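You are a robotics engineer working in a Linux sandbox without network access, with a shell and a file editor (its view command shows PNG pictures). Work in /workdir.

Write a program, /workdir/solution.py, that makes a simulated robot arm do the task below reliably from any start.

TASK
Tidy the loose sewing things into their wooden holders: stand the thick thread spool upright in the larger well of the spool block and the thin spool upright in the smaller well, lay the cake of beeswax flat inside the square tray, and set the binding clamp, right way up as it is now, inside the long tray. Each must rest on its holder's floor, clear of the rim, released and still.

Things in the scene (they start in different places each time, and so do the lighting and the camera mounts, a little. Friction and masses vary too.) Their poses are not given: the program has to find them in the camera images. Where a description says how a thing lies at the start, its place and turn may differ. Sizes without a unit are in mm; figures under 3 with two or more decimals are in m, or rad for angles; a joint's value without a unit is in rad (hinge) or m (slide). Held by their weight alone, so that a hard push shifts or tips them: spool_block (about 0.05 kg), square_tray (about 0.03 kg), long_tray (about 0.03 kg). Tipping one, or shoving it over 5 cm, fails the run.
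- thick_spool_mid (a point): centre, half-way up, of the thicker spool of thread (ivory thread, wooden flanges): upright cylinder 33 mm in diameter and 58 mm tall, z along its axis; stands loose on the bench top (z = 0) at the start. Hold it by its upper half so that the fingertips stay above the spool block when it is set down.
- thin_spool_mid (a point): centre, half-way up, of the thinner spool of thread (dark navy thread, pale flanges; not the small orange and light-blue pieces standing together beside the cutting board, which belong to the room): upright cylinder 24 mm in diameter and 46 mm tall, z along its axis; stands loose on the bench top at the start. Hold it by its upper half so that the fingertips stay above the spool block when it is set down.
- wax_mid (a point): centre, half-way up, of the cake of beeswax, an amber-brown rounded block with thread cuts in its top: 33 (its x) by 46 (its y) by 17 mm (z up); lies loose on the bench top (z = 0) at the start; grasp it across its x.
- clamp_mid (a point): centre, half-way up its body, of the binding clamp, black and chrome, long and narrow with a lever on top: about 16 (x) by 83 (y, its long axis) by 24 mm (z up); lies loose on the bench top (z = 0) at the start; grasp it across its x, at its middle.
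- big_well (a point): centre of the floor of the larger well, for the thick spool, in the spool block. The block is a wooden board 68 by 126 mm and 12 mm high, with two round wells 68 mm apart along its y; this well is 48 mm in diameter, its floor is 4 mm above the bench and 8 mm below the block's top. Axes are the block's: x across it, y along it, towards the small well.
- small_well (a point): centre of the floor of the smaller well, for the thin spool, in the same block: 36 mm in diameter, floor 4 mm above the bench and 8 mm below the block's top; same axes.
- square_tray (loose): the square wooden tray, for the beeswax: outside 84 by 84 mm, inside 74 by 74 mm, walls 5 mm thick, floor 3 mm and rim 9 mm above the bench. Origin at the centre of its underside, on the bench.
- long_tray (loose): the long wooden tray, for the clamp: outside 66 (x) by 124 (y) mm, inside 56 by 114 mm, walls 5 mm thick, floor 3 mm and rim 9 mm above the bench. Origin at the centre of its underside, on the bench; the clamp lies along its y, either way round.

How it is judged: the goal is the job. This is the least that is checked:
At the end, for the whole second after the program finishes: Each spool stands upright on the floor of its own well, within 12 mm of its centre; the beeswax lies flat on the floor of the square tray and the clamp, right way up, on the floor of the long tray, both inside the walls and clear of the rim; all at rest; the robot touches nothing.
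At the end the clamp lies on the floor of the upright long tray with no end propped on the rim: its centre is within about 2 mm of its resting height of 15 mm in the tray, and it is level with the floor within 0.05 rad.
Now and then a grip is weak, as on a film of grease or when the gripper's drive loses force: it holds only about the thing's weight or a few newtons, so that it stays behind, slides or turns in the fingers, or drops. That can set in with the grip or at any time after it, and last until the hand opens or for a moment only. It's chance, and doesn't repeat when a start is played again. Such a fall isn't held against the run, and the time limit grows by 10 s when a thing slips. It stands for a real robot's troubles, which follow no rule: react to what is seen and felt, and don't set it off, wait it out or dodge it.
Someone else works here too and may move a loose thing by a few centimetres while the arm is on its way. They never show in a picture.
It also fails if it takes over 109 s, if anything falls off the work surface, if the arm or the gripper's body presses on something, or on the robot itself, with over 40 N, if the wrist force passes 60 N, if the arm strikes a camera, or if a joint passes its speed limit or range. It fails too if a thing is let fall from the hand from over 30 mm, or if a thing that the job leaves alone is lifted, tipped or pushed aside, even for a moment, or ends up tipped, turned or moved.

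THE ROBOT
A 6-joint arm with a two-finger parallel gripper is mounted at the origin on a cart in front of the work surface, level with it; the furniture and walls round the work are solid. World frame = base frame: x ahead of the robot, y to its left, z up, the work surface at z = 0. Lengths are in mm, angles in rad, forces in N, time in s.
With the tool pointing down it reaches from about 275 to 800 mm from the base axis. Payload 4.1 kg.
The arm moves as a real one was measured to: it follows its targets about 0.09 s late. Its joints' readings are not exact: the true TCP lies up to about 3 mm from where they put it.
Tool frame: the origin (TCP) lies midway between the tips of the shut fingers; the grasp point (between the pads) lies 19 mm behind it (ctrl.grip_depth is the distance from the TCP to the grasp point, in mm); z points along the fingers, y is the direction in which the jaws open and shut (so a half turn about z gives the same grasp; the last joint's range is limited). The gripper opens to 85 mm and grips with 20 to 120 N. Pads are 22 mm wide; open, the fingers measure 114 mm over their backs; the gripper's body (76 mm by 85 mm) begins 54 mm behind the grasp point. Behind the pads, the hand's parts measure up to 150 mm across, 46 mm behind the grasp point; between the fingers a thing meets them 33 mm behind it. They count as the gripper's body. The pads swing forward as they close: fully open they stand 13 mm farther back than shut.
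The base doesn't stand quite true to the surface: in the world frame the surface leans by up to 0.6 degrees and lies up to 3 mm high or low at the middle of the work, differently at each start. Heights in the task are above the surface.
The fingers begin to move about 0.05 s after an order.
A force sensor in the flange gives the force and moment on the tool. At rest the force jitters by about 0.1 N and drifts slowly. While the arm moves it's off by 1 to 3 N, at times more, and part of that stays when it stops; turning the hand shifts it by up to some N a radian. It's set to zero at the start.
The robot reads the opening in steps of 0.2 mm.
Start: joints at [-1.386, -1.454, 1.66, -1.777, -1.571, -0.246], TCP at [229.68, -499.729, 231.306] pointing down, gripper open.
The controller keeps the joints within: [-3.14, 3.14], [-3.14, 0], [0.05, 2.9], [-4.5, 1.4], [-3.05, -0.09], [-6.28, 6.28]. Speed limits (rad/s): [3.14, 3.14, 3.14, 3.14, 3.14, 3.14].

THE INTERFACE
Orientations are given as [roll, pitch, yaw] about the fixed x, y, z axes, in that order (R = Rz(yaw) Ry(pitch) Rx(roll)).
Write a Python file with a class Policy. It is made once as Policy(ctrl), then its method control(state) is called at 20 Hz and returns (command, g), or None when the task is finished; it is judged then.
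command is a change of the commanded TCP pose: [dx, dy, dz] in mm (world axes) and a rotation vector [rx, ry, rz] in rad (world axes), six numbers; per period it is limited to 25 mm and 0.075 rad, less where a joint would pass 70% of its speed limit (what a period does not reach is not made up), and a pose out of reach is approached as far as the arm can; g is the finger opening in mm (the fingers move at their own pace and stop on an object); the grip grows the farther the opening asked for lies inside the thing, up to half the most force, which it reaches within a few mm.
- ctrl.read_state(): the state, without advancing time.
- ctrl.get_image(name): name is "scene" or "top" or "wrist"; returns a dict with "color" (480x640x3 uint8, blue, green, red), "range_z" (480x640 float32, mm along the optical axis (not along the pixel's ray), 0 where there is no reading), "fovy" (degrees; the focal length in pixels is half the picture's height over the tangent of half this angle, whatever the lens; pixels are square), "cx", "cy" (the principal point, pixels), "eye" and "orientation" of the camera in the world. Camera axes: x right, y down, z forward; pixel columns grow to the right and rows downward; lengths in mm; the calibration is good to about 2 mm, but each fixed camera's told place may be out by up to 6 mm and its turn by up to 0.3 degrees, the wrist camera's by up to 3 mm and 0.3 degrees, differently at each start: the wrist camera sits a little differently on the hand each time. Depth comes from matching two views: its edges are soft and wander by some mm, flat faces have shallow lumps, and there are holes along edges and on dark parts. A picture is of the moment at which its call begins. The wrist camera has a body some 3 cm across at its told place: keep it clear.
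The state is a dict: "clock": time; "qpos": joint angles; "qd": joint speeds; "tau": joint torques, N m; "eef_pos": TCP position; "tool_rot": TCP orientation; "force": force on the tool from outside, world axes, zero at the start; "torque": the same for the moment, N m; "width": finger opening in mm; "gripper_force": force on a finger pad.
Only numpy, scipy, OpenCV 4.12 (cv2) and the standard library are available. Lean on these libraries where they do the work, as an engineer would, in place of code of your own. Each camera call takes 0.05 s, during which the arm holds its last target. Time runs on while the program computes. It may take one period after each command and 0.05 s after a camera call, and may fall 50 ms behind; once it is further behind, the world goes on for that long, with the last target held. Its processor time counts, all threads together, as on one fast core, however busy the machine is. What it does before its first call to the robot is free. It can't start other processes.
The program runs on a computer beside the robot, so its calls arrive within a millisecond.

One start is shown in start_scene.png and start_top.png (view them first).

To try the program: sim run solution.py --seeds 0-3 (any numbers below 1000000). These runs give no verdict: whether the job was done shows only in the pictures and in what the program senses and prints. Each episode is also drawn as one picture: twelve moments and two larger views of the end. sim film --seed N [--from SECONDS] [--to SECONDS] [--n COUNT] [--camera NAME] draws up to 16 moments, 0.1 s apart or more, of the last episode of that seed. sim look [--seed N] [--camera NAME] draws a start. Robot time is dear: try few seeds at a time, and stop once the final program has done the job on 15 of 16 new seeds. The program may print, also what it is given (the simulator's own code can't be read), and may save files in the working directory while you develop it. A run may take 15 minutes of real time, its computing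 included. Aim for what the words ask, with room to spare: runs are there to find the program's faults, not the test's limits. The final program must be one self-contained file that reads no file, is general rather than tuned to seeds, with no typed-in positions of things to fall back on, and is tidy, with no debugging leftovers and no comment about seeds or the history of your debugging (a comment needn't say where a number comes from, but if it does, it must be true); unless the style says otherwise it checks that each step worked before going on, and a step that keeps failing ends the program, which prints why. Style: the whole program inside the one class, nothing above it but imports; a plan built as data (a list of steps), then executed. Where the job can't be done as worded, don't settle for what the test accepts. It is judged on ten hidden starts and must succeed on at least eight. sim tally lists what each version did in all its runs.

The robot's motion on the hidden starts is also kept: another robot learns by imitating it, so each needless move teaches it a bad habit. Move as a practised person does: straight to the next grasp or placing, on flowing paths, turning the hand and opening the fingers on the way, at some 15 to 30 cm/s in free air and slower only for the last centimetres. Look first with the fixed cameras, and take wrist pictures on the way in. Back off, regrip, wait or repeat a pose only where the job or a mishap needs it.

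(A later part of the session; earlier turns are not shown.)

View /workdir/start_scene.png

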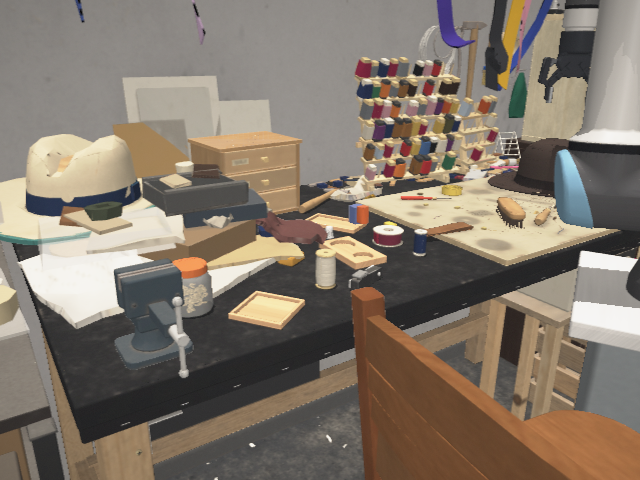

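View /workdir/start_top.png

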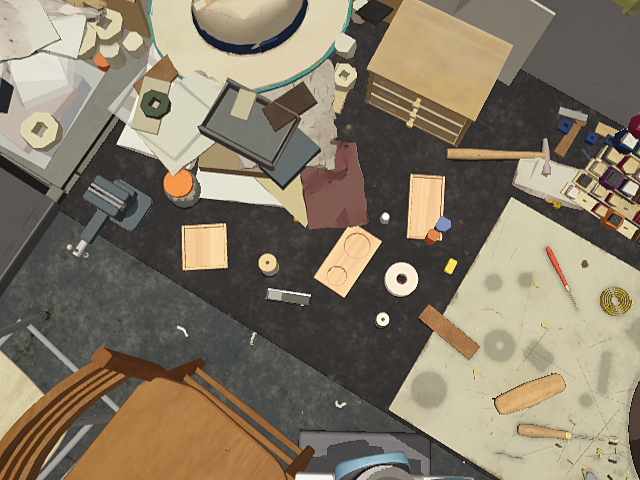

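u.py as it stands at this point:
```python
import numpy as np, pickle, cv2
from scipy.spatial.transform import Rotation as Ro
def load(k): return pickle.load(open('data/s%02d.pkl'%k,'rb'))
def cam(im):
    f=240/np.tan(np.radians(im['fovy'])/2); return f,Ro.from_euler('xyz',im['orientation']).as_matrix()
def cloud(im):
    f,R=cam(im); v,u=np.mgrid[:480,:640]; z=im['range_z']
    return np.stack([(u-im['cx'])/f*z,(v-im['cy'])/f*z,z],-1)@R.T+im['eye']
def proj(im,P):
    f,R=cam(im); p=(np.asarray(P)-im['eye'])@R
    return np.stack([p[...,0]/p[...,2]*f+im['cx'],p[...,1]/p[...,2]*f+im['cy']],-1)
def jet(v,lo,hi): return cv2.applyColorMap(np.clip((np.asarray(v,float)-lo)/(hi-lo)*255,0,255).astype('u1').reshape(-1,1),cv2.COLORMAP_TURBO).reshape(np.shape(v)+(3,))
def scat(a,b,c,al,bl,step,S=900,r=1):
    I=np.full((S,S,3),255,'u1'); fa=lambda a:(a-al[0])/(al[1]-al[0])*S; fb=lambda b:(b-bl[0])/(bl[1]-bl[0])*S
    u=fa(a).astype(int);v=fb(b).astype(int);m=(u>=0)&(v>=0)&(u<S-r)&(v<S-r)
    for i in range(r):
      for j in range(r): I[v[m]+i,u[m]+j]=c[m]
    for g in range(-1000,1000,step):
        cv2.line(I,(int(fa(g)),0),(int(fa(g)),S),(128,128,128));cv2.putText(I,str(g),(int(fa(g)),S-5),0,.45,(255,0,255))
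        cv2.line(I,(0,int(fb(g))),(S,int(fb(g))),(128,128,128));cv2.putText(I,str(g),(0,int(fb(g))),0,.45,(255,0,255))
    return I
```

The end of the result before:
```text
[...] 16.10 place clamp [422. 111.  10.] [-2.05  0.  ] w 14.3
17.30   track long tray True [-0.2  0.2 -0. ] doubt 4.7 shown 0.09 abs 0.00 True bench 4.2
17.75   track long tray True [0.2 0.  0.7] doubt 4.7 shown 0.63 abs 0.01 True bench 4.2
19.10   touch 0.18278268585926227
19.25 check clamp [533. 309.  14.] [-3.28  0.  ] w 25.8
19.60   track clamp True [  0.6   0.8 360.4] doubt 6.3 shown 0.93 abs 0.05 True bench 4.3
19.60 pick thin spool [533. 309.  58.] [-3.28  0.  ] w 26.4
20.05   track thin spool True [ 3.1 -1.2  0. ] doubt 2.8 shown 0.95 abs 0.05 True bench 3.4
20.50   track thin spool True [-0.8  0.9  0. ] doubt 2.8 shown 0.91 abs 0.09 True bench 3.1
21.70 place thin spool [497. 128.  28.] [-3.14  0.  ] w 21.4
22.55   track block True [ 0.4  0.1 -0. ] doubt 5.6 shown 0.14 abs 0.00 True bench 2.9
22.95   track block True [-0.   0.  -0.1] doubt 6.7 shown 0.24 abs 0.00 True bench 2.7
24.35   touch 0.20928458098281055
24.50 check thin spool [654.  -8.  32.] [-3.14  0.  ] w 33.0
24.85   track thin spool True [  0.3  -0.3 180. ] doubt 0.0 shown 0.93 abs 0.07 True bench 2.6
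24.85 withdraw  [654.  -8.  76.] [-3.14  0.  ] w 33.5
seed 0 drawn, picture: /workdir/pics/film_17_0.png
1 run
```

View /workdir/pics/film_17_0.png

```bash
cd /workdir; cat > v.py <<'E'
from u import *
import sys
np.set_printoptions(suppress=True,linewidth=200,precision=1,threshold=100000)
r=pickle.load(open('rec/%s.pkl'%sys.argv[1],'rb'))
L=np.array(r['log'])
if len(sys.argv)>2:
    a,b=map(float,sys.argv[2:4])
    for l in L[(L[:,0]>=a)&(L[:,0]<=b)]: print('%.2f'%l[0],l[1:4],l[4:7],l[7:10],l[10:13],(l[21:24]*100))
else: a,b=0,999
P=[p for p in r['pics'] if a<=p['state']['clock']<=b and p['state']['clock']>.5][:20]
T=[]
for p in P:
    c=cv2.resize(p['color'],(480,360),interpolation=cv2.INTER_AREA) if len(P)>9 else p['color'].copy();cv2.putText(c,'%.2f %s'%(p['state']['clock'],p['step']),(5,c.shape[0]-8),0,.6,(0,255,0),2);T.append(c)
n=4 if len(P)>9 else 3
while len(T)%n:T.append(T[0]*0)
if T:cv2.imwrite('m0.png',np.vstack([np.hstack(T[i:i+n]) for i in range(0,len(T),n)]))
E
python3 v.py r346659 2.5 8.6;python3 v.py r346659
```

View /workdir/m0.png

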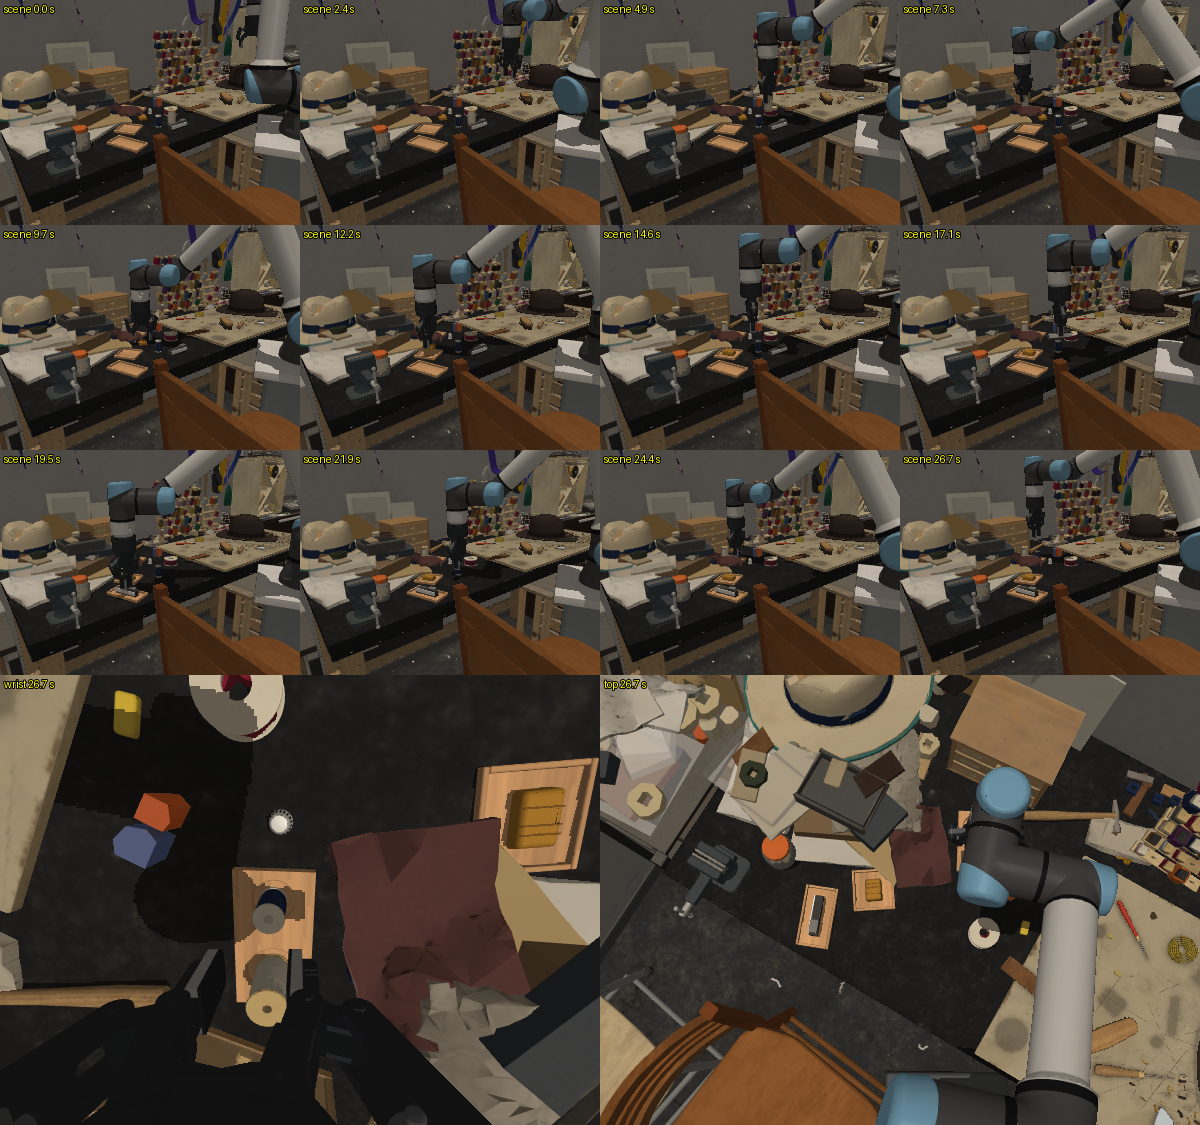

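```text
2.50 [ 390.1 -100.2  130.6] [ 376.9 -133.8  138.3] [ 3.8 -4.9 -0.8] [53.  0. 53.] [-16.  -13.8  -0.4]
2.55 [395.3 -87.2 127.6] [ 382.1 -120.8  135.3] [ 4.3 -5.2 -0.4] [53.  0. 53.] [-15.3 -13.9   1.2]
2.60 [400.5 -74.2 124.7] [ 387.4 -107.8  132.4] [ 3.8 -6.  -0.7] [53.  0. 53.] [-17.9 -14.1   1.7]
2.65 [405.7 -61.3 121.7] [392.6 -94.8 129.4] [ 4.5 -5.6 -0.5] [53.  0. 53.] [-17.9 -12.3   1.9]
2.70 [411.  -48.3 118.7] [397.8 -81.8 126.4] [ 4.  -5.2 -1.4] [53.  0. 53.] [-19.2 -13.7   1.7]
2.75 [416.2 -35.3 115.7] [403.  -68.8 123.4] [ 4.4 -5.5 -0.9] [53.  0. 53.] [-20.7 -14.8   1.4]
2.80 [421.4 -22.3 112.7] [408.2 -55.9 120.5] [ 4.9 -6.7 -1.3] [53.  0. 53.] [-23.1 -14.5   3.5]
2.90 [426.6  -9.3 109.8] [415.6 -36.6 116. ] [ 3.8 -8.7  0.2] [53.  0. 53.] [-43.5  -3.5   2.8]
2.95 [431.8   3.7 106.8] [419.3 -27.9 114.1] [ 3.8 -8.1  0.9] [53.  0. 53.] [-41.4  -5.8   3.9]
3.00 [436.9  16.3 103.8] [424.  -16.4 111.4] [ 3.5 -9.  -0. ] [53.  0. 53.] [-30.  -11.7   4.6]
3.05 [440.9  27.8 101.1] [429.1  -3.9 108.6] [ 4.5 -8.2  0. ] [53.  0. 53.] [-25.5 -16.4   5. ]
3.10 [444.5  38.   99.1] [434.1   8.8 105.6] [ 4.8 -6.3  0.1] [53.  0. 53.] [-19.9 -17.    3.6]
3.15 [447.7  47.   97. ] [438.6  20.8 102.8] [ 4.3 -7.  -1.2] [53.  0. 53.] [-17.3 -17.1   3.7]
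3.20 [450.4  54.8  94.3] [442.4  31.7 100.4] [ 3.3 -7.7 -0.5] [53.  0. 53.] [-18.  -15.1   2.7]
3.25 [452.7  61.4  91.5] [445.8  41.4  98.2] [ 4.  -7.7  0.4] [53.  0. 53.] [-19.4 -15.7   4.8]
3.30 [455.1  66.8  88.8] [448.8  49.9  95.8] [ 3.6 -7.8 -0.9] [53.  0. 53.] [-17.1 -13.2   3.7]
3.40 [457.1  71.2  86.1] [452.4  60.6  91.7] [ 2.3 -8.9  0.4] [53.  0. 53.] [-34.2  -3.5   5.1]
3.45 [458.5  74.5  83.8] [454.1  64.4  89.9] [ 2.7 -8.5  0.8] [53.  0. 53.] [-31.1  -8.6   3.8]
3.50 [459.6  76.9  81.7] [456.   68.6  87.6] [ 3.5 -7.4 -0.4] [53.  0. 53.] [-22.7 -11.    4.5]
3.55 [460.3  78.5  77.7] [457.6  72.3  85.2] [ 3.4 -8.2 -0.9] [53.  0. 53.] [-21.7 -12.8   3.2]
3.60 [460.7  79.4  71.9] [458.9  75.2  82.8] [ 2.9 -8.3 -0.6] [53.  0. 53.] [-23.6 -12.4   6. ]
3.65 [460.9  79.9  64.2] [459.9  77.4  79.6] [ 3.1 -8.   0.3] [53.  0. 53.] [-22.4 -12.1   5.5]
3.70 [461.   80.1  56.8] [460.6  78.7  74.8] [ 3.3 -8.2  0.9] [53.  0. 53.] [-23.4 -13.4   4. ]
3.75 [461.   80.2  50.6] [461.   79.5  68.4] [ 3.2 -7.9 -0.6] [53.  0. 53.] [-24.2 -13.5   4.1]
3.80 [461.   80.2  45.6] [461.1  79.9  61.2] [ 3.4 -8.8 -0. ] [53.  0. 53.] [-26.9 -10.7   5.6]
3.85 [461.   80.2  41.7] [461.   80.1  54.4] [ 3.2 -8.8 -0.2] [53.  0. 53.] [-30.4  -9.3   5.4]
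3.90 [461.   80.2  38.8] [460.9  80.2  48.7] [ 3.4 -8.8 -1.2] [53.  0. 53.] [-28.5 -11.3   5.1]
3.95 [461.   80.2  36.9] [460.9  80.2  44.1] [ 2.8 -8.1 -0.8] [53.  0. 53.] [-28.1  -8.8   5.5]
4.00 [461.   80.2  35.7] [460.9  80.2  40.6] [ 2.4 -7.7 -0.5] [53.  0. 53.] [-27.6  -9.2   5.1]
4.05 [461.   80.2  35.1] [460.9  80.2  38.2] [ 3.2 -7.9 -0.7] [53.  0. 53.] [-24.7 -12.    4.8]
4.10 [461.   80.2  34.9] [461.   80.2  36.6] [ 3.2 -8.3 -0.5] [53.  0. 23.] [-26.3 -10.5   5.3]
4.15 [461.   80.2  34.8] [461.   80.2  35.6] [ 3.2 -7.9 -0.2] [53.  0. 23.] [-24.3 -11.5   5.6]
4.20 [461.   80.2  34.7] [461.   80.2  35. ] [ 3.4 -8.  -0.2] [47.1  0.  23. ] [-26.6 -13.1   6.1]
4.25 [461.   80.2  34.7] [461.   80.2  34.8] [ 3.7 -8.1 -0.1] [39.8  0.  23. ] [-25.7 -13.7   7.1]
4.30 [461.   80.2  34.7] [461.   80.2  34.7] [ 3.5 -9.3  0.4] [32.3  1.1 23. ] [-36.9 -10.9   7. ]
4.35 [461.   80.2  34.7] [461.3  80.2  35. ] [ 2.6 -8.5  3.9] [30.8 58.9 23. ] [-27.8   1.9   3. ]
4.40 [461.   80.2  34.7] [461.3  80.2  35. ] [ 2.5 -8.2  4.3] [30.8 58.9 23. ] [-25.6   2.6   5.9]
4.45 [461.   80.2  36.6] [461.3  80.2  35. ] [ 2.7 -8.2  4.1] [30.8 58.9 23. ] [-25.8   1.5   5.6]
4.50 [461.   80.2  40.3] [461.2  80.2  35. ] [ 3.6 -8.3 -0.6] [30.8 59.2 23. ] [-27.6 -18.3   5.9]
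4.55 [461.   80.2  45.9] [461.   80.2  36. ] [ 3.3 -7.9 -1.7] [30.8 59.3 23. ] [-27.3  -9.6   6.3]
4.60 [461.   80.2  53.4] [460.8  80.2  38.6] [ 3.4 -8.1 -1.8] [30.8 59.3 23. ] [-28.6 -11.    5.9]
4.65 [462.8  79.6  62.8] [460.8  80.2  43. ] [ 3.3 -8.6 -2.3] [30.8 59.3 23. ] [-28.2 -11.2   4.2]
4.70 [466.3  78.3  72.6] [460.9  80.1  49.4] [ 2.5 -8.4 -1.3] [30.8 59.3 23. ] [-25.2  -4.2   5.8]
4.75 [471.7  76.5  81. ] [462.   79.8  57.6] [ 2.2 -9.1 -1.2] [30.8 59.3 23. ] [-24.4  -0.    6. ]
4.80 [478.7  74.   88.3] [464.8  78.9  66.8] [ 1.9 -8.1 -1.1] [30.8 59.3 23. ] [-22.7   1.2   6.2]
4.85 [487.6  70.8  94.2] [469.2  77.4  75.8] [ 2.4 -9.  -0.6] [30.8 59.3 23. ] [-24.4   1.2   5.5]
4.90 [498.2  67.1  99.1] [475.4  75.3  83.8] [ 2.4 -8.3  0. ] [30.8 59.3 23. ] [-22.5   2.6   3.9]
4.95 [510.5  62.7 102.8] [483.2  72.5  90.6] [ 2.5 -8.  -0.3] [30.8 59.3 23. ] [-21.8   2.1   6. ]
5.00 [523.7  58.1 105.4] [492.8  69.2  96.2] [ 2.2 -8.4 -0.2] [30.8 59.3 23. ] [-23.9   2.8   4.2]
5.05 [536.9  53.4 107.2] [504.1  65.2 100.6] [ 2.4 -8.4 -0.2] [30.8 59.3 23. ] [-23.2  -2.8   5.4]
5.10 [550.2  48.7 108.3] [516.6  60.8 104. ] [ 1.6 -8.1 -0.8] [30.8 59.3 23. ] [-27.   -4.2   3.8]
5.15 [563.4  44.1 108.8] [529.6  56.1 106.3] [ 1.  -8.8 -0.7] [30.8 59.3 23. ] [-26.9  -7.1   5.8]
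5.20 [576.6  39.4 109.1] [542.8  51.5 107.8] [ 3.  -9.  -1.1] [30.8 59.3 23. ] [-26.2 -10.5   5.5]
5.25 [589.8  34.8 109.1] [555.9  46.8 108.6] [  2.6 -10.3  -0.2] [30.8 59.3 23. ] [-31.   -9.9   6. ]
5.30 [603.   30.1 109.2] [569.1  42.1 109. ] [ 4.  -8.2 -1.3] [30.8 59.3 23. ] [-24.3 -12.2   4.9]
5.35 [616.2  25.4 109.2] [582.3  37.5 109.2] [ 3.2 -8.2  0.7] [30.8 59.3 23. ] [-27.9 -10.3   7. ]
5.40 [629.4  20.8 109.2] [595.5  32.8 109.3] [ 2.5 -8.  -1.9] [30.8 59.3 23. ] [-27.6 -11.4   5.1]
5.45 [642.6  16.1 108.2] [608.7  28.2 109.3] [ 2.6 -8.2 -0.1] [30.8 59.3 23. ] [-27.6 -10.    4.5]
5.55 [655.4  11.6 107.2] [628.   21.1 109. ] [ 1.2 -7.2  0.8] [30.8 59.3 23. ] [-17.8  14.    4.9]
5.60 [667.3   7.7 108.1] [636.8  18.2 108.5] [ 1.1 -7.3 -0. ] [30.8 59.3 23. ] [-16.7  11.    4.3]
5.65 [677.9   4.1 110.8] [648.4  14.2 108. ] [ 2.2 -8.5 -0.3] [30.8 59.3 23. ] [-29.4  -7.3   5.4]
5.70 [687.3   1.  115.4] [660.3  10.1 108.1] [ 3.6 -8.8 -1.5] [30.8 59.3 23. ] [-31.3 -18.4   5.7]
5.75 [695.5  -1.6 118.1] [671.4   6.3 109.6] [ 3.9 -8.8 -1.2] [30.8 59.3 23. ] [-31.8 -17.3   5.6]
5.80 [702.4  -3.9 118.9] [681.5   2.9 112.8] [ 3.7 -8.5 -0.7] [30.8 59.3 23. ] [-30.  -17.6   4.5]
5.85 [708.2  -5.9 117.9] [690.5  -0.1 116.1] [ 4.1 -8.6 -0.1] [30.8 59.3 23. ] [-29.3 -20.5   4.7]
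5.95 [712.7  -7.3 115. ] [701.7  -3.8 118.6] [ 3.2 -8.6 -0.1] [30.8 59.3 23. ] [-26.   -3.7   6.2]
6.00 [716.1  -8.4 110.2] [705.7  -5.  118.2] [ 3.6 -7.5  0.4] [30.8 59.3 23. ] [-23.4  -8.3   3.9]
6.05 [718.6  -9.2 103.5] [710.2  -6.5 116.4] [ 3.1 -8.4  0.7] [30.8 59.3 23. ] [-27.5 -14.2   4.4]
6.10 [720.2  -9.7  95. ] [714.2  -7.8 112.7] [ 3.7 -7.6  0.6] [30.8 59.3 23. ] [-28.  -16.2   4.7]
6.15 [721.2 -10.   85.4] [717.2  -8.8 107.1] [ 3.9 -8.2  1.2] [30.8 59.3 23. ] [-27.9 -18.3   6.4]
6.20 [721.6 -10.2  77. ] [719.3  -9.4  99.7] [ 4.  -8.8  0.8] [30.8 59.3 23. ] [-29.9 -18.1   6.7]
6.25 [721.8 -10.2  69.9] [720.6  -9.9  90.9] [ 2.9 -8.5 -0.2] [30.8 59.3 23. ] [-29.3 -15.5   3.9]
6.30 [721.9 -10.3  64.1] [721.2 -10.1  82. ] [ 2.6 -8.8 -0.7] [30.8 59.3 23. ] [-26.6 -13.    5.2]
6.35 [721.9 -10.3  59.3] [721.6 -10.2  74.1] [ 3.4 -8.5 -0.4] [30.8 59.3 23. ] [-30.3 -13.3   6.2]
6.40 [721.9 -10.3  55.7] [721.7 -10.3  67.6] [ 3.1 -8.7 -1.1] [30.8 59.3 23. ] [-28.7 -13.5   4.6]
6.45 [721.9 -10.3  53.2] [721.8 -10.2  62.1] [ 3.1 -8.1 -1. ] [30.8 59.3 23. ] [-26.9 -12.3   5.6]
6.50 [721.9 -10.3  51.4] [721.8 -10.3  57.9] [ 2.6 -8.6 -0.8] [30.8 59.3 23. ] [-29.6 -10.6   6. ]
6.55 [721.9 -10.3  50.4] [721.8 -10.3  54.7] [ 2.7 -8.8 -0.9] [30.8 59.3 23. ] [-28.7 -11.4   5. ]
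6.60 [721.9 -10.3  49.7] [721.8 -10.3  52.5] [ 3.1 -8.7 -0.6] [30.8 59.3 23. ] [-28.4 -11.7   3.7]
6.65 [721.9 -10.3  49. ] [721.8 -10.3  51. ] [ 3.3 -8.3 -0.7] [30.8 59.3 23. ] [-27.  -11.4   6.2]
6.70 [721.9 -10.3  48.3] [721.9 -10.3  50.1] [ 3.6 -7.8 -0.4] [30.8 59.3 23. ] [-24.2 -11.5   5.6]
6.75 [721.9 -10.3  47.6] [721.9 -10.3  49.4] [ 3.3 -7.8 -0.1] [30.8 59.3 23. ] [-25.3 -11.1   4.5]
6.80 [721.9 -10.3  46.9] [721.9 -10.3  48.7] [ 2.7 -8.  -0.3] [30.8 59.3 23. ] [-25.5  -9.1   4.3]
6.85 [721.9 -10.3  46.2] [721.9 -10.3  48. ] [ 3.3 -8.1 -0.4] [30.8 59.3 23. ] [-26.1  -9.5   4.9]
6.90 [721.9 -10.3  45.5] [721.9 -10.3  47.3] [ 2.7 -8.1  0.4] [30.8 59.3 23. ] [-27.6 -10.6   5.9]
6.95 [721.9 -10.3  44.8] [721.9 -10.3  46.6] [ 2.7 -8.   0.1] [30.8 59.3 23. ] [-27.3  -8.8   4.8]
7.00 [721.9 -10.3  44.1] [721.9 -10.3  45.9] [ 2.7 -7.8 -0.4] [30.8 59.3 23. ] [-28.6  -9.9   4.2]
7.05 [721.9 -10.3  43.4] [721.9 -10.3  45.2] [ 2.9 -8.6 -0.3] [30.8 59.3 23. ] [-28.3  -9.7   5.2]
7.10 [721.9 -10.3  42.7] [721.9 -10.3  44.5] [ 2.8 -7.8 -0.2] [30.8 59.3 23. ] [-27.6  -8.8   5.4]
7.15 [721.9 -10.3  42. ] [721.9 -10.3  43.8] [ 2.8 -8.1 -0.1] [30.8 59.3 23. ] [-26.8 -10.5   6.2]
7.20 [721.9 -10.3  41.3] [721.9 -10.3  43.1] [ 3.2 -7.7 -0.4] [30.8 59.3 23. ] [-25.2 -11.6   4.7]
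7.25 [721.9 -10.3  40.6] [721.9 -10.3  42.4] [ 3.3 -8.1 -0.9] [30.8 59.3 23. ] [-26.8 -12.1   4.8]
7.30 [721.9 -10.3  39.9] [721.9 -10.3  41.7] [ 3.5 -8.4 -0.6] [30.8 59.3 23. ] [-28.1 -13.3   6.3]
7.35 [721.9 -10.3  39.2] [721.9 -10.3  41. ] [ 3.6 -8.3 -0.2] [30.8 59.3 23. ] [-27.7 -10.4   6.2]
7.40 [721.9 -10.3  38.5] [721.9 -10.3  40.3] [ 3.4 -8.7 -0.2] [30.8 59.3 23. ] [-28.7 -10.2   5.2]
7.45 [721.9 -10.3  37.8] [721.9 -10.3  39.6] [ 3.7 -8.8 -0.6] [30.8 59.3 23. ] [-28.4 -11.7   6.3]
7.50 [721.9 -10.3  38.5] [721.9 -10.3  38.9] [ 2.2 -8.7  9.2] [30.8 60.1 42.8] [-16.9  39.7   7.3]
7.55 [721.9 -10.3  38.8] [722.3 -10.4  38.9] [ 2.6 -8.1  8.4] [30.8 60.  42.8] [-14.6  23.7   5.7]
7.60 [721.9 -10.3  38.9] [722.  -10.3  38.6] [ 3.8 -8.3 -0.7] [36.7  0.  42.8] [-27.2 -11.2   6.8]
7.65 [721.9 -10.3  40.9] [721.9 -10.3  38.6] [ 4.  -8.4 -0.3] [42.3  0.  42.8] [-28.6 -15.6   5.6]
7.70 [721.9 -10.3  44.7] [721.9 -10.3  38.9] [ 4.  -8.2 -1. ] [42.8  0.  42.8] [-28.5 -14.    5.9]
7.75 [721.9 -10.3  50.4] [721.8 -10.3  40. ] [ 3.7 -8.1 -1.6] [42.8  0.  42.8] [-27.8 -12.2   5.8]
7.80 [721.9 -10.3  58.1] [721.7 -10.3  42.7] [ 3.8 -7.9 -1.5] [42.8  0.  42.8] [-26.9 -12.4   5.2]
7.85 [721.9 -10.3  67.5] [721.7 -10.3  47.3] [ 3.9 -8.4 -1.2] [42.8  0.  42.8] [-28.1 -13.5   5.7]
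7.90 [721.9 -10.3  76.5] [721.7 -10.2  53.8] [ 3.4 -7.6 -1.2] [42.8  0.  42.8] [-27.7 -13.4   5.7]
7.95 [721.9 -10.3  84.2] [721.8 -10.3  62.1] [ 2.6 -8.2 -0.4] [42.8  0.  42.8] [-28.5  -9.7   4. ]
8.00 [720.7  -9.5  90. ] [721.9 -10.3  71.1] [ 2.7 -8.4  0.1] [42.8  0.  53. ] [-27.1  -9.8   4.7]
8.10 [718.1  -7.8  94. ] [722.3 -10.2  83.8] [ 4.3 -8.  -0.1] [42.8  0.  53. ] [-29.7 -20.9   5.6]
8.15 [714.3  -5.4  97.1] [721.2  -9.8  87.4] [ 3.3 -9.1 -0.7] [48.6  0.  53. ] [-32.8 -18.7   6. ]
8.20 [709.2  -2.2  98.8] [719.2  -8.6  91.5] [ 3.5 -9.   0.3] [52.9  0.  53. ] [-35.5 -18.3   5.4]
8.25 [702.8   1.9  99.9] [716.2  -6.7  95.1] [  3.8 -10.    0.5] [53.  0. 53.] [-37.1 -20.6   6.2]
8.30 [695.1   6.8 100.4] [711.9  -4.   97.6] [ 4.3 -9.5  0.2] [53.  0. 53.] [-34.7 -19.5   7. ]
8.35 [685.9  12.7 100.6] [706.2  -0.3  99.2] [  3.2 -10.6   0.3] [53.  0. 53.] [-36.2 -20.    8.4]
8.45 [675.6  19.4 100.7] [695.9   6.5 100.5] [  4.1 -10.    0.3] [53.  0. 53.] [-41.8 -31.2   7. ]
8.50 [665.4  26.1 100.7] [689.9  10.1 100.6] [  4.5 -10.   -0.3] [53.  0. 53.] [-43.9 -29.9   6.7]
8.55 [655.1  32.9 100.8] [681.1  15.8 100.6] [  2.9 -10.2  -0.5] [53.  0. 53.] [-36.4 -14.9   8.9]
8.60 [645.   39.5  98.9] [671.2  22.3 100.7] [  2.9 -11.1  -0.9] [53.  0. 53.] [-35.3 -12.2   8.5]
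```

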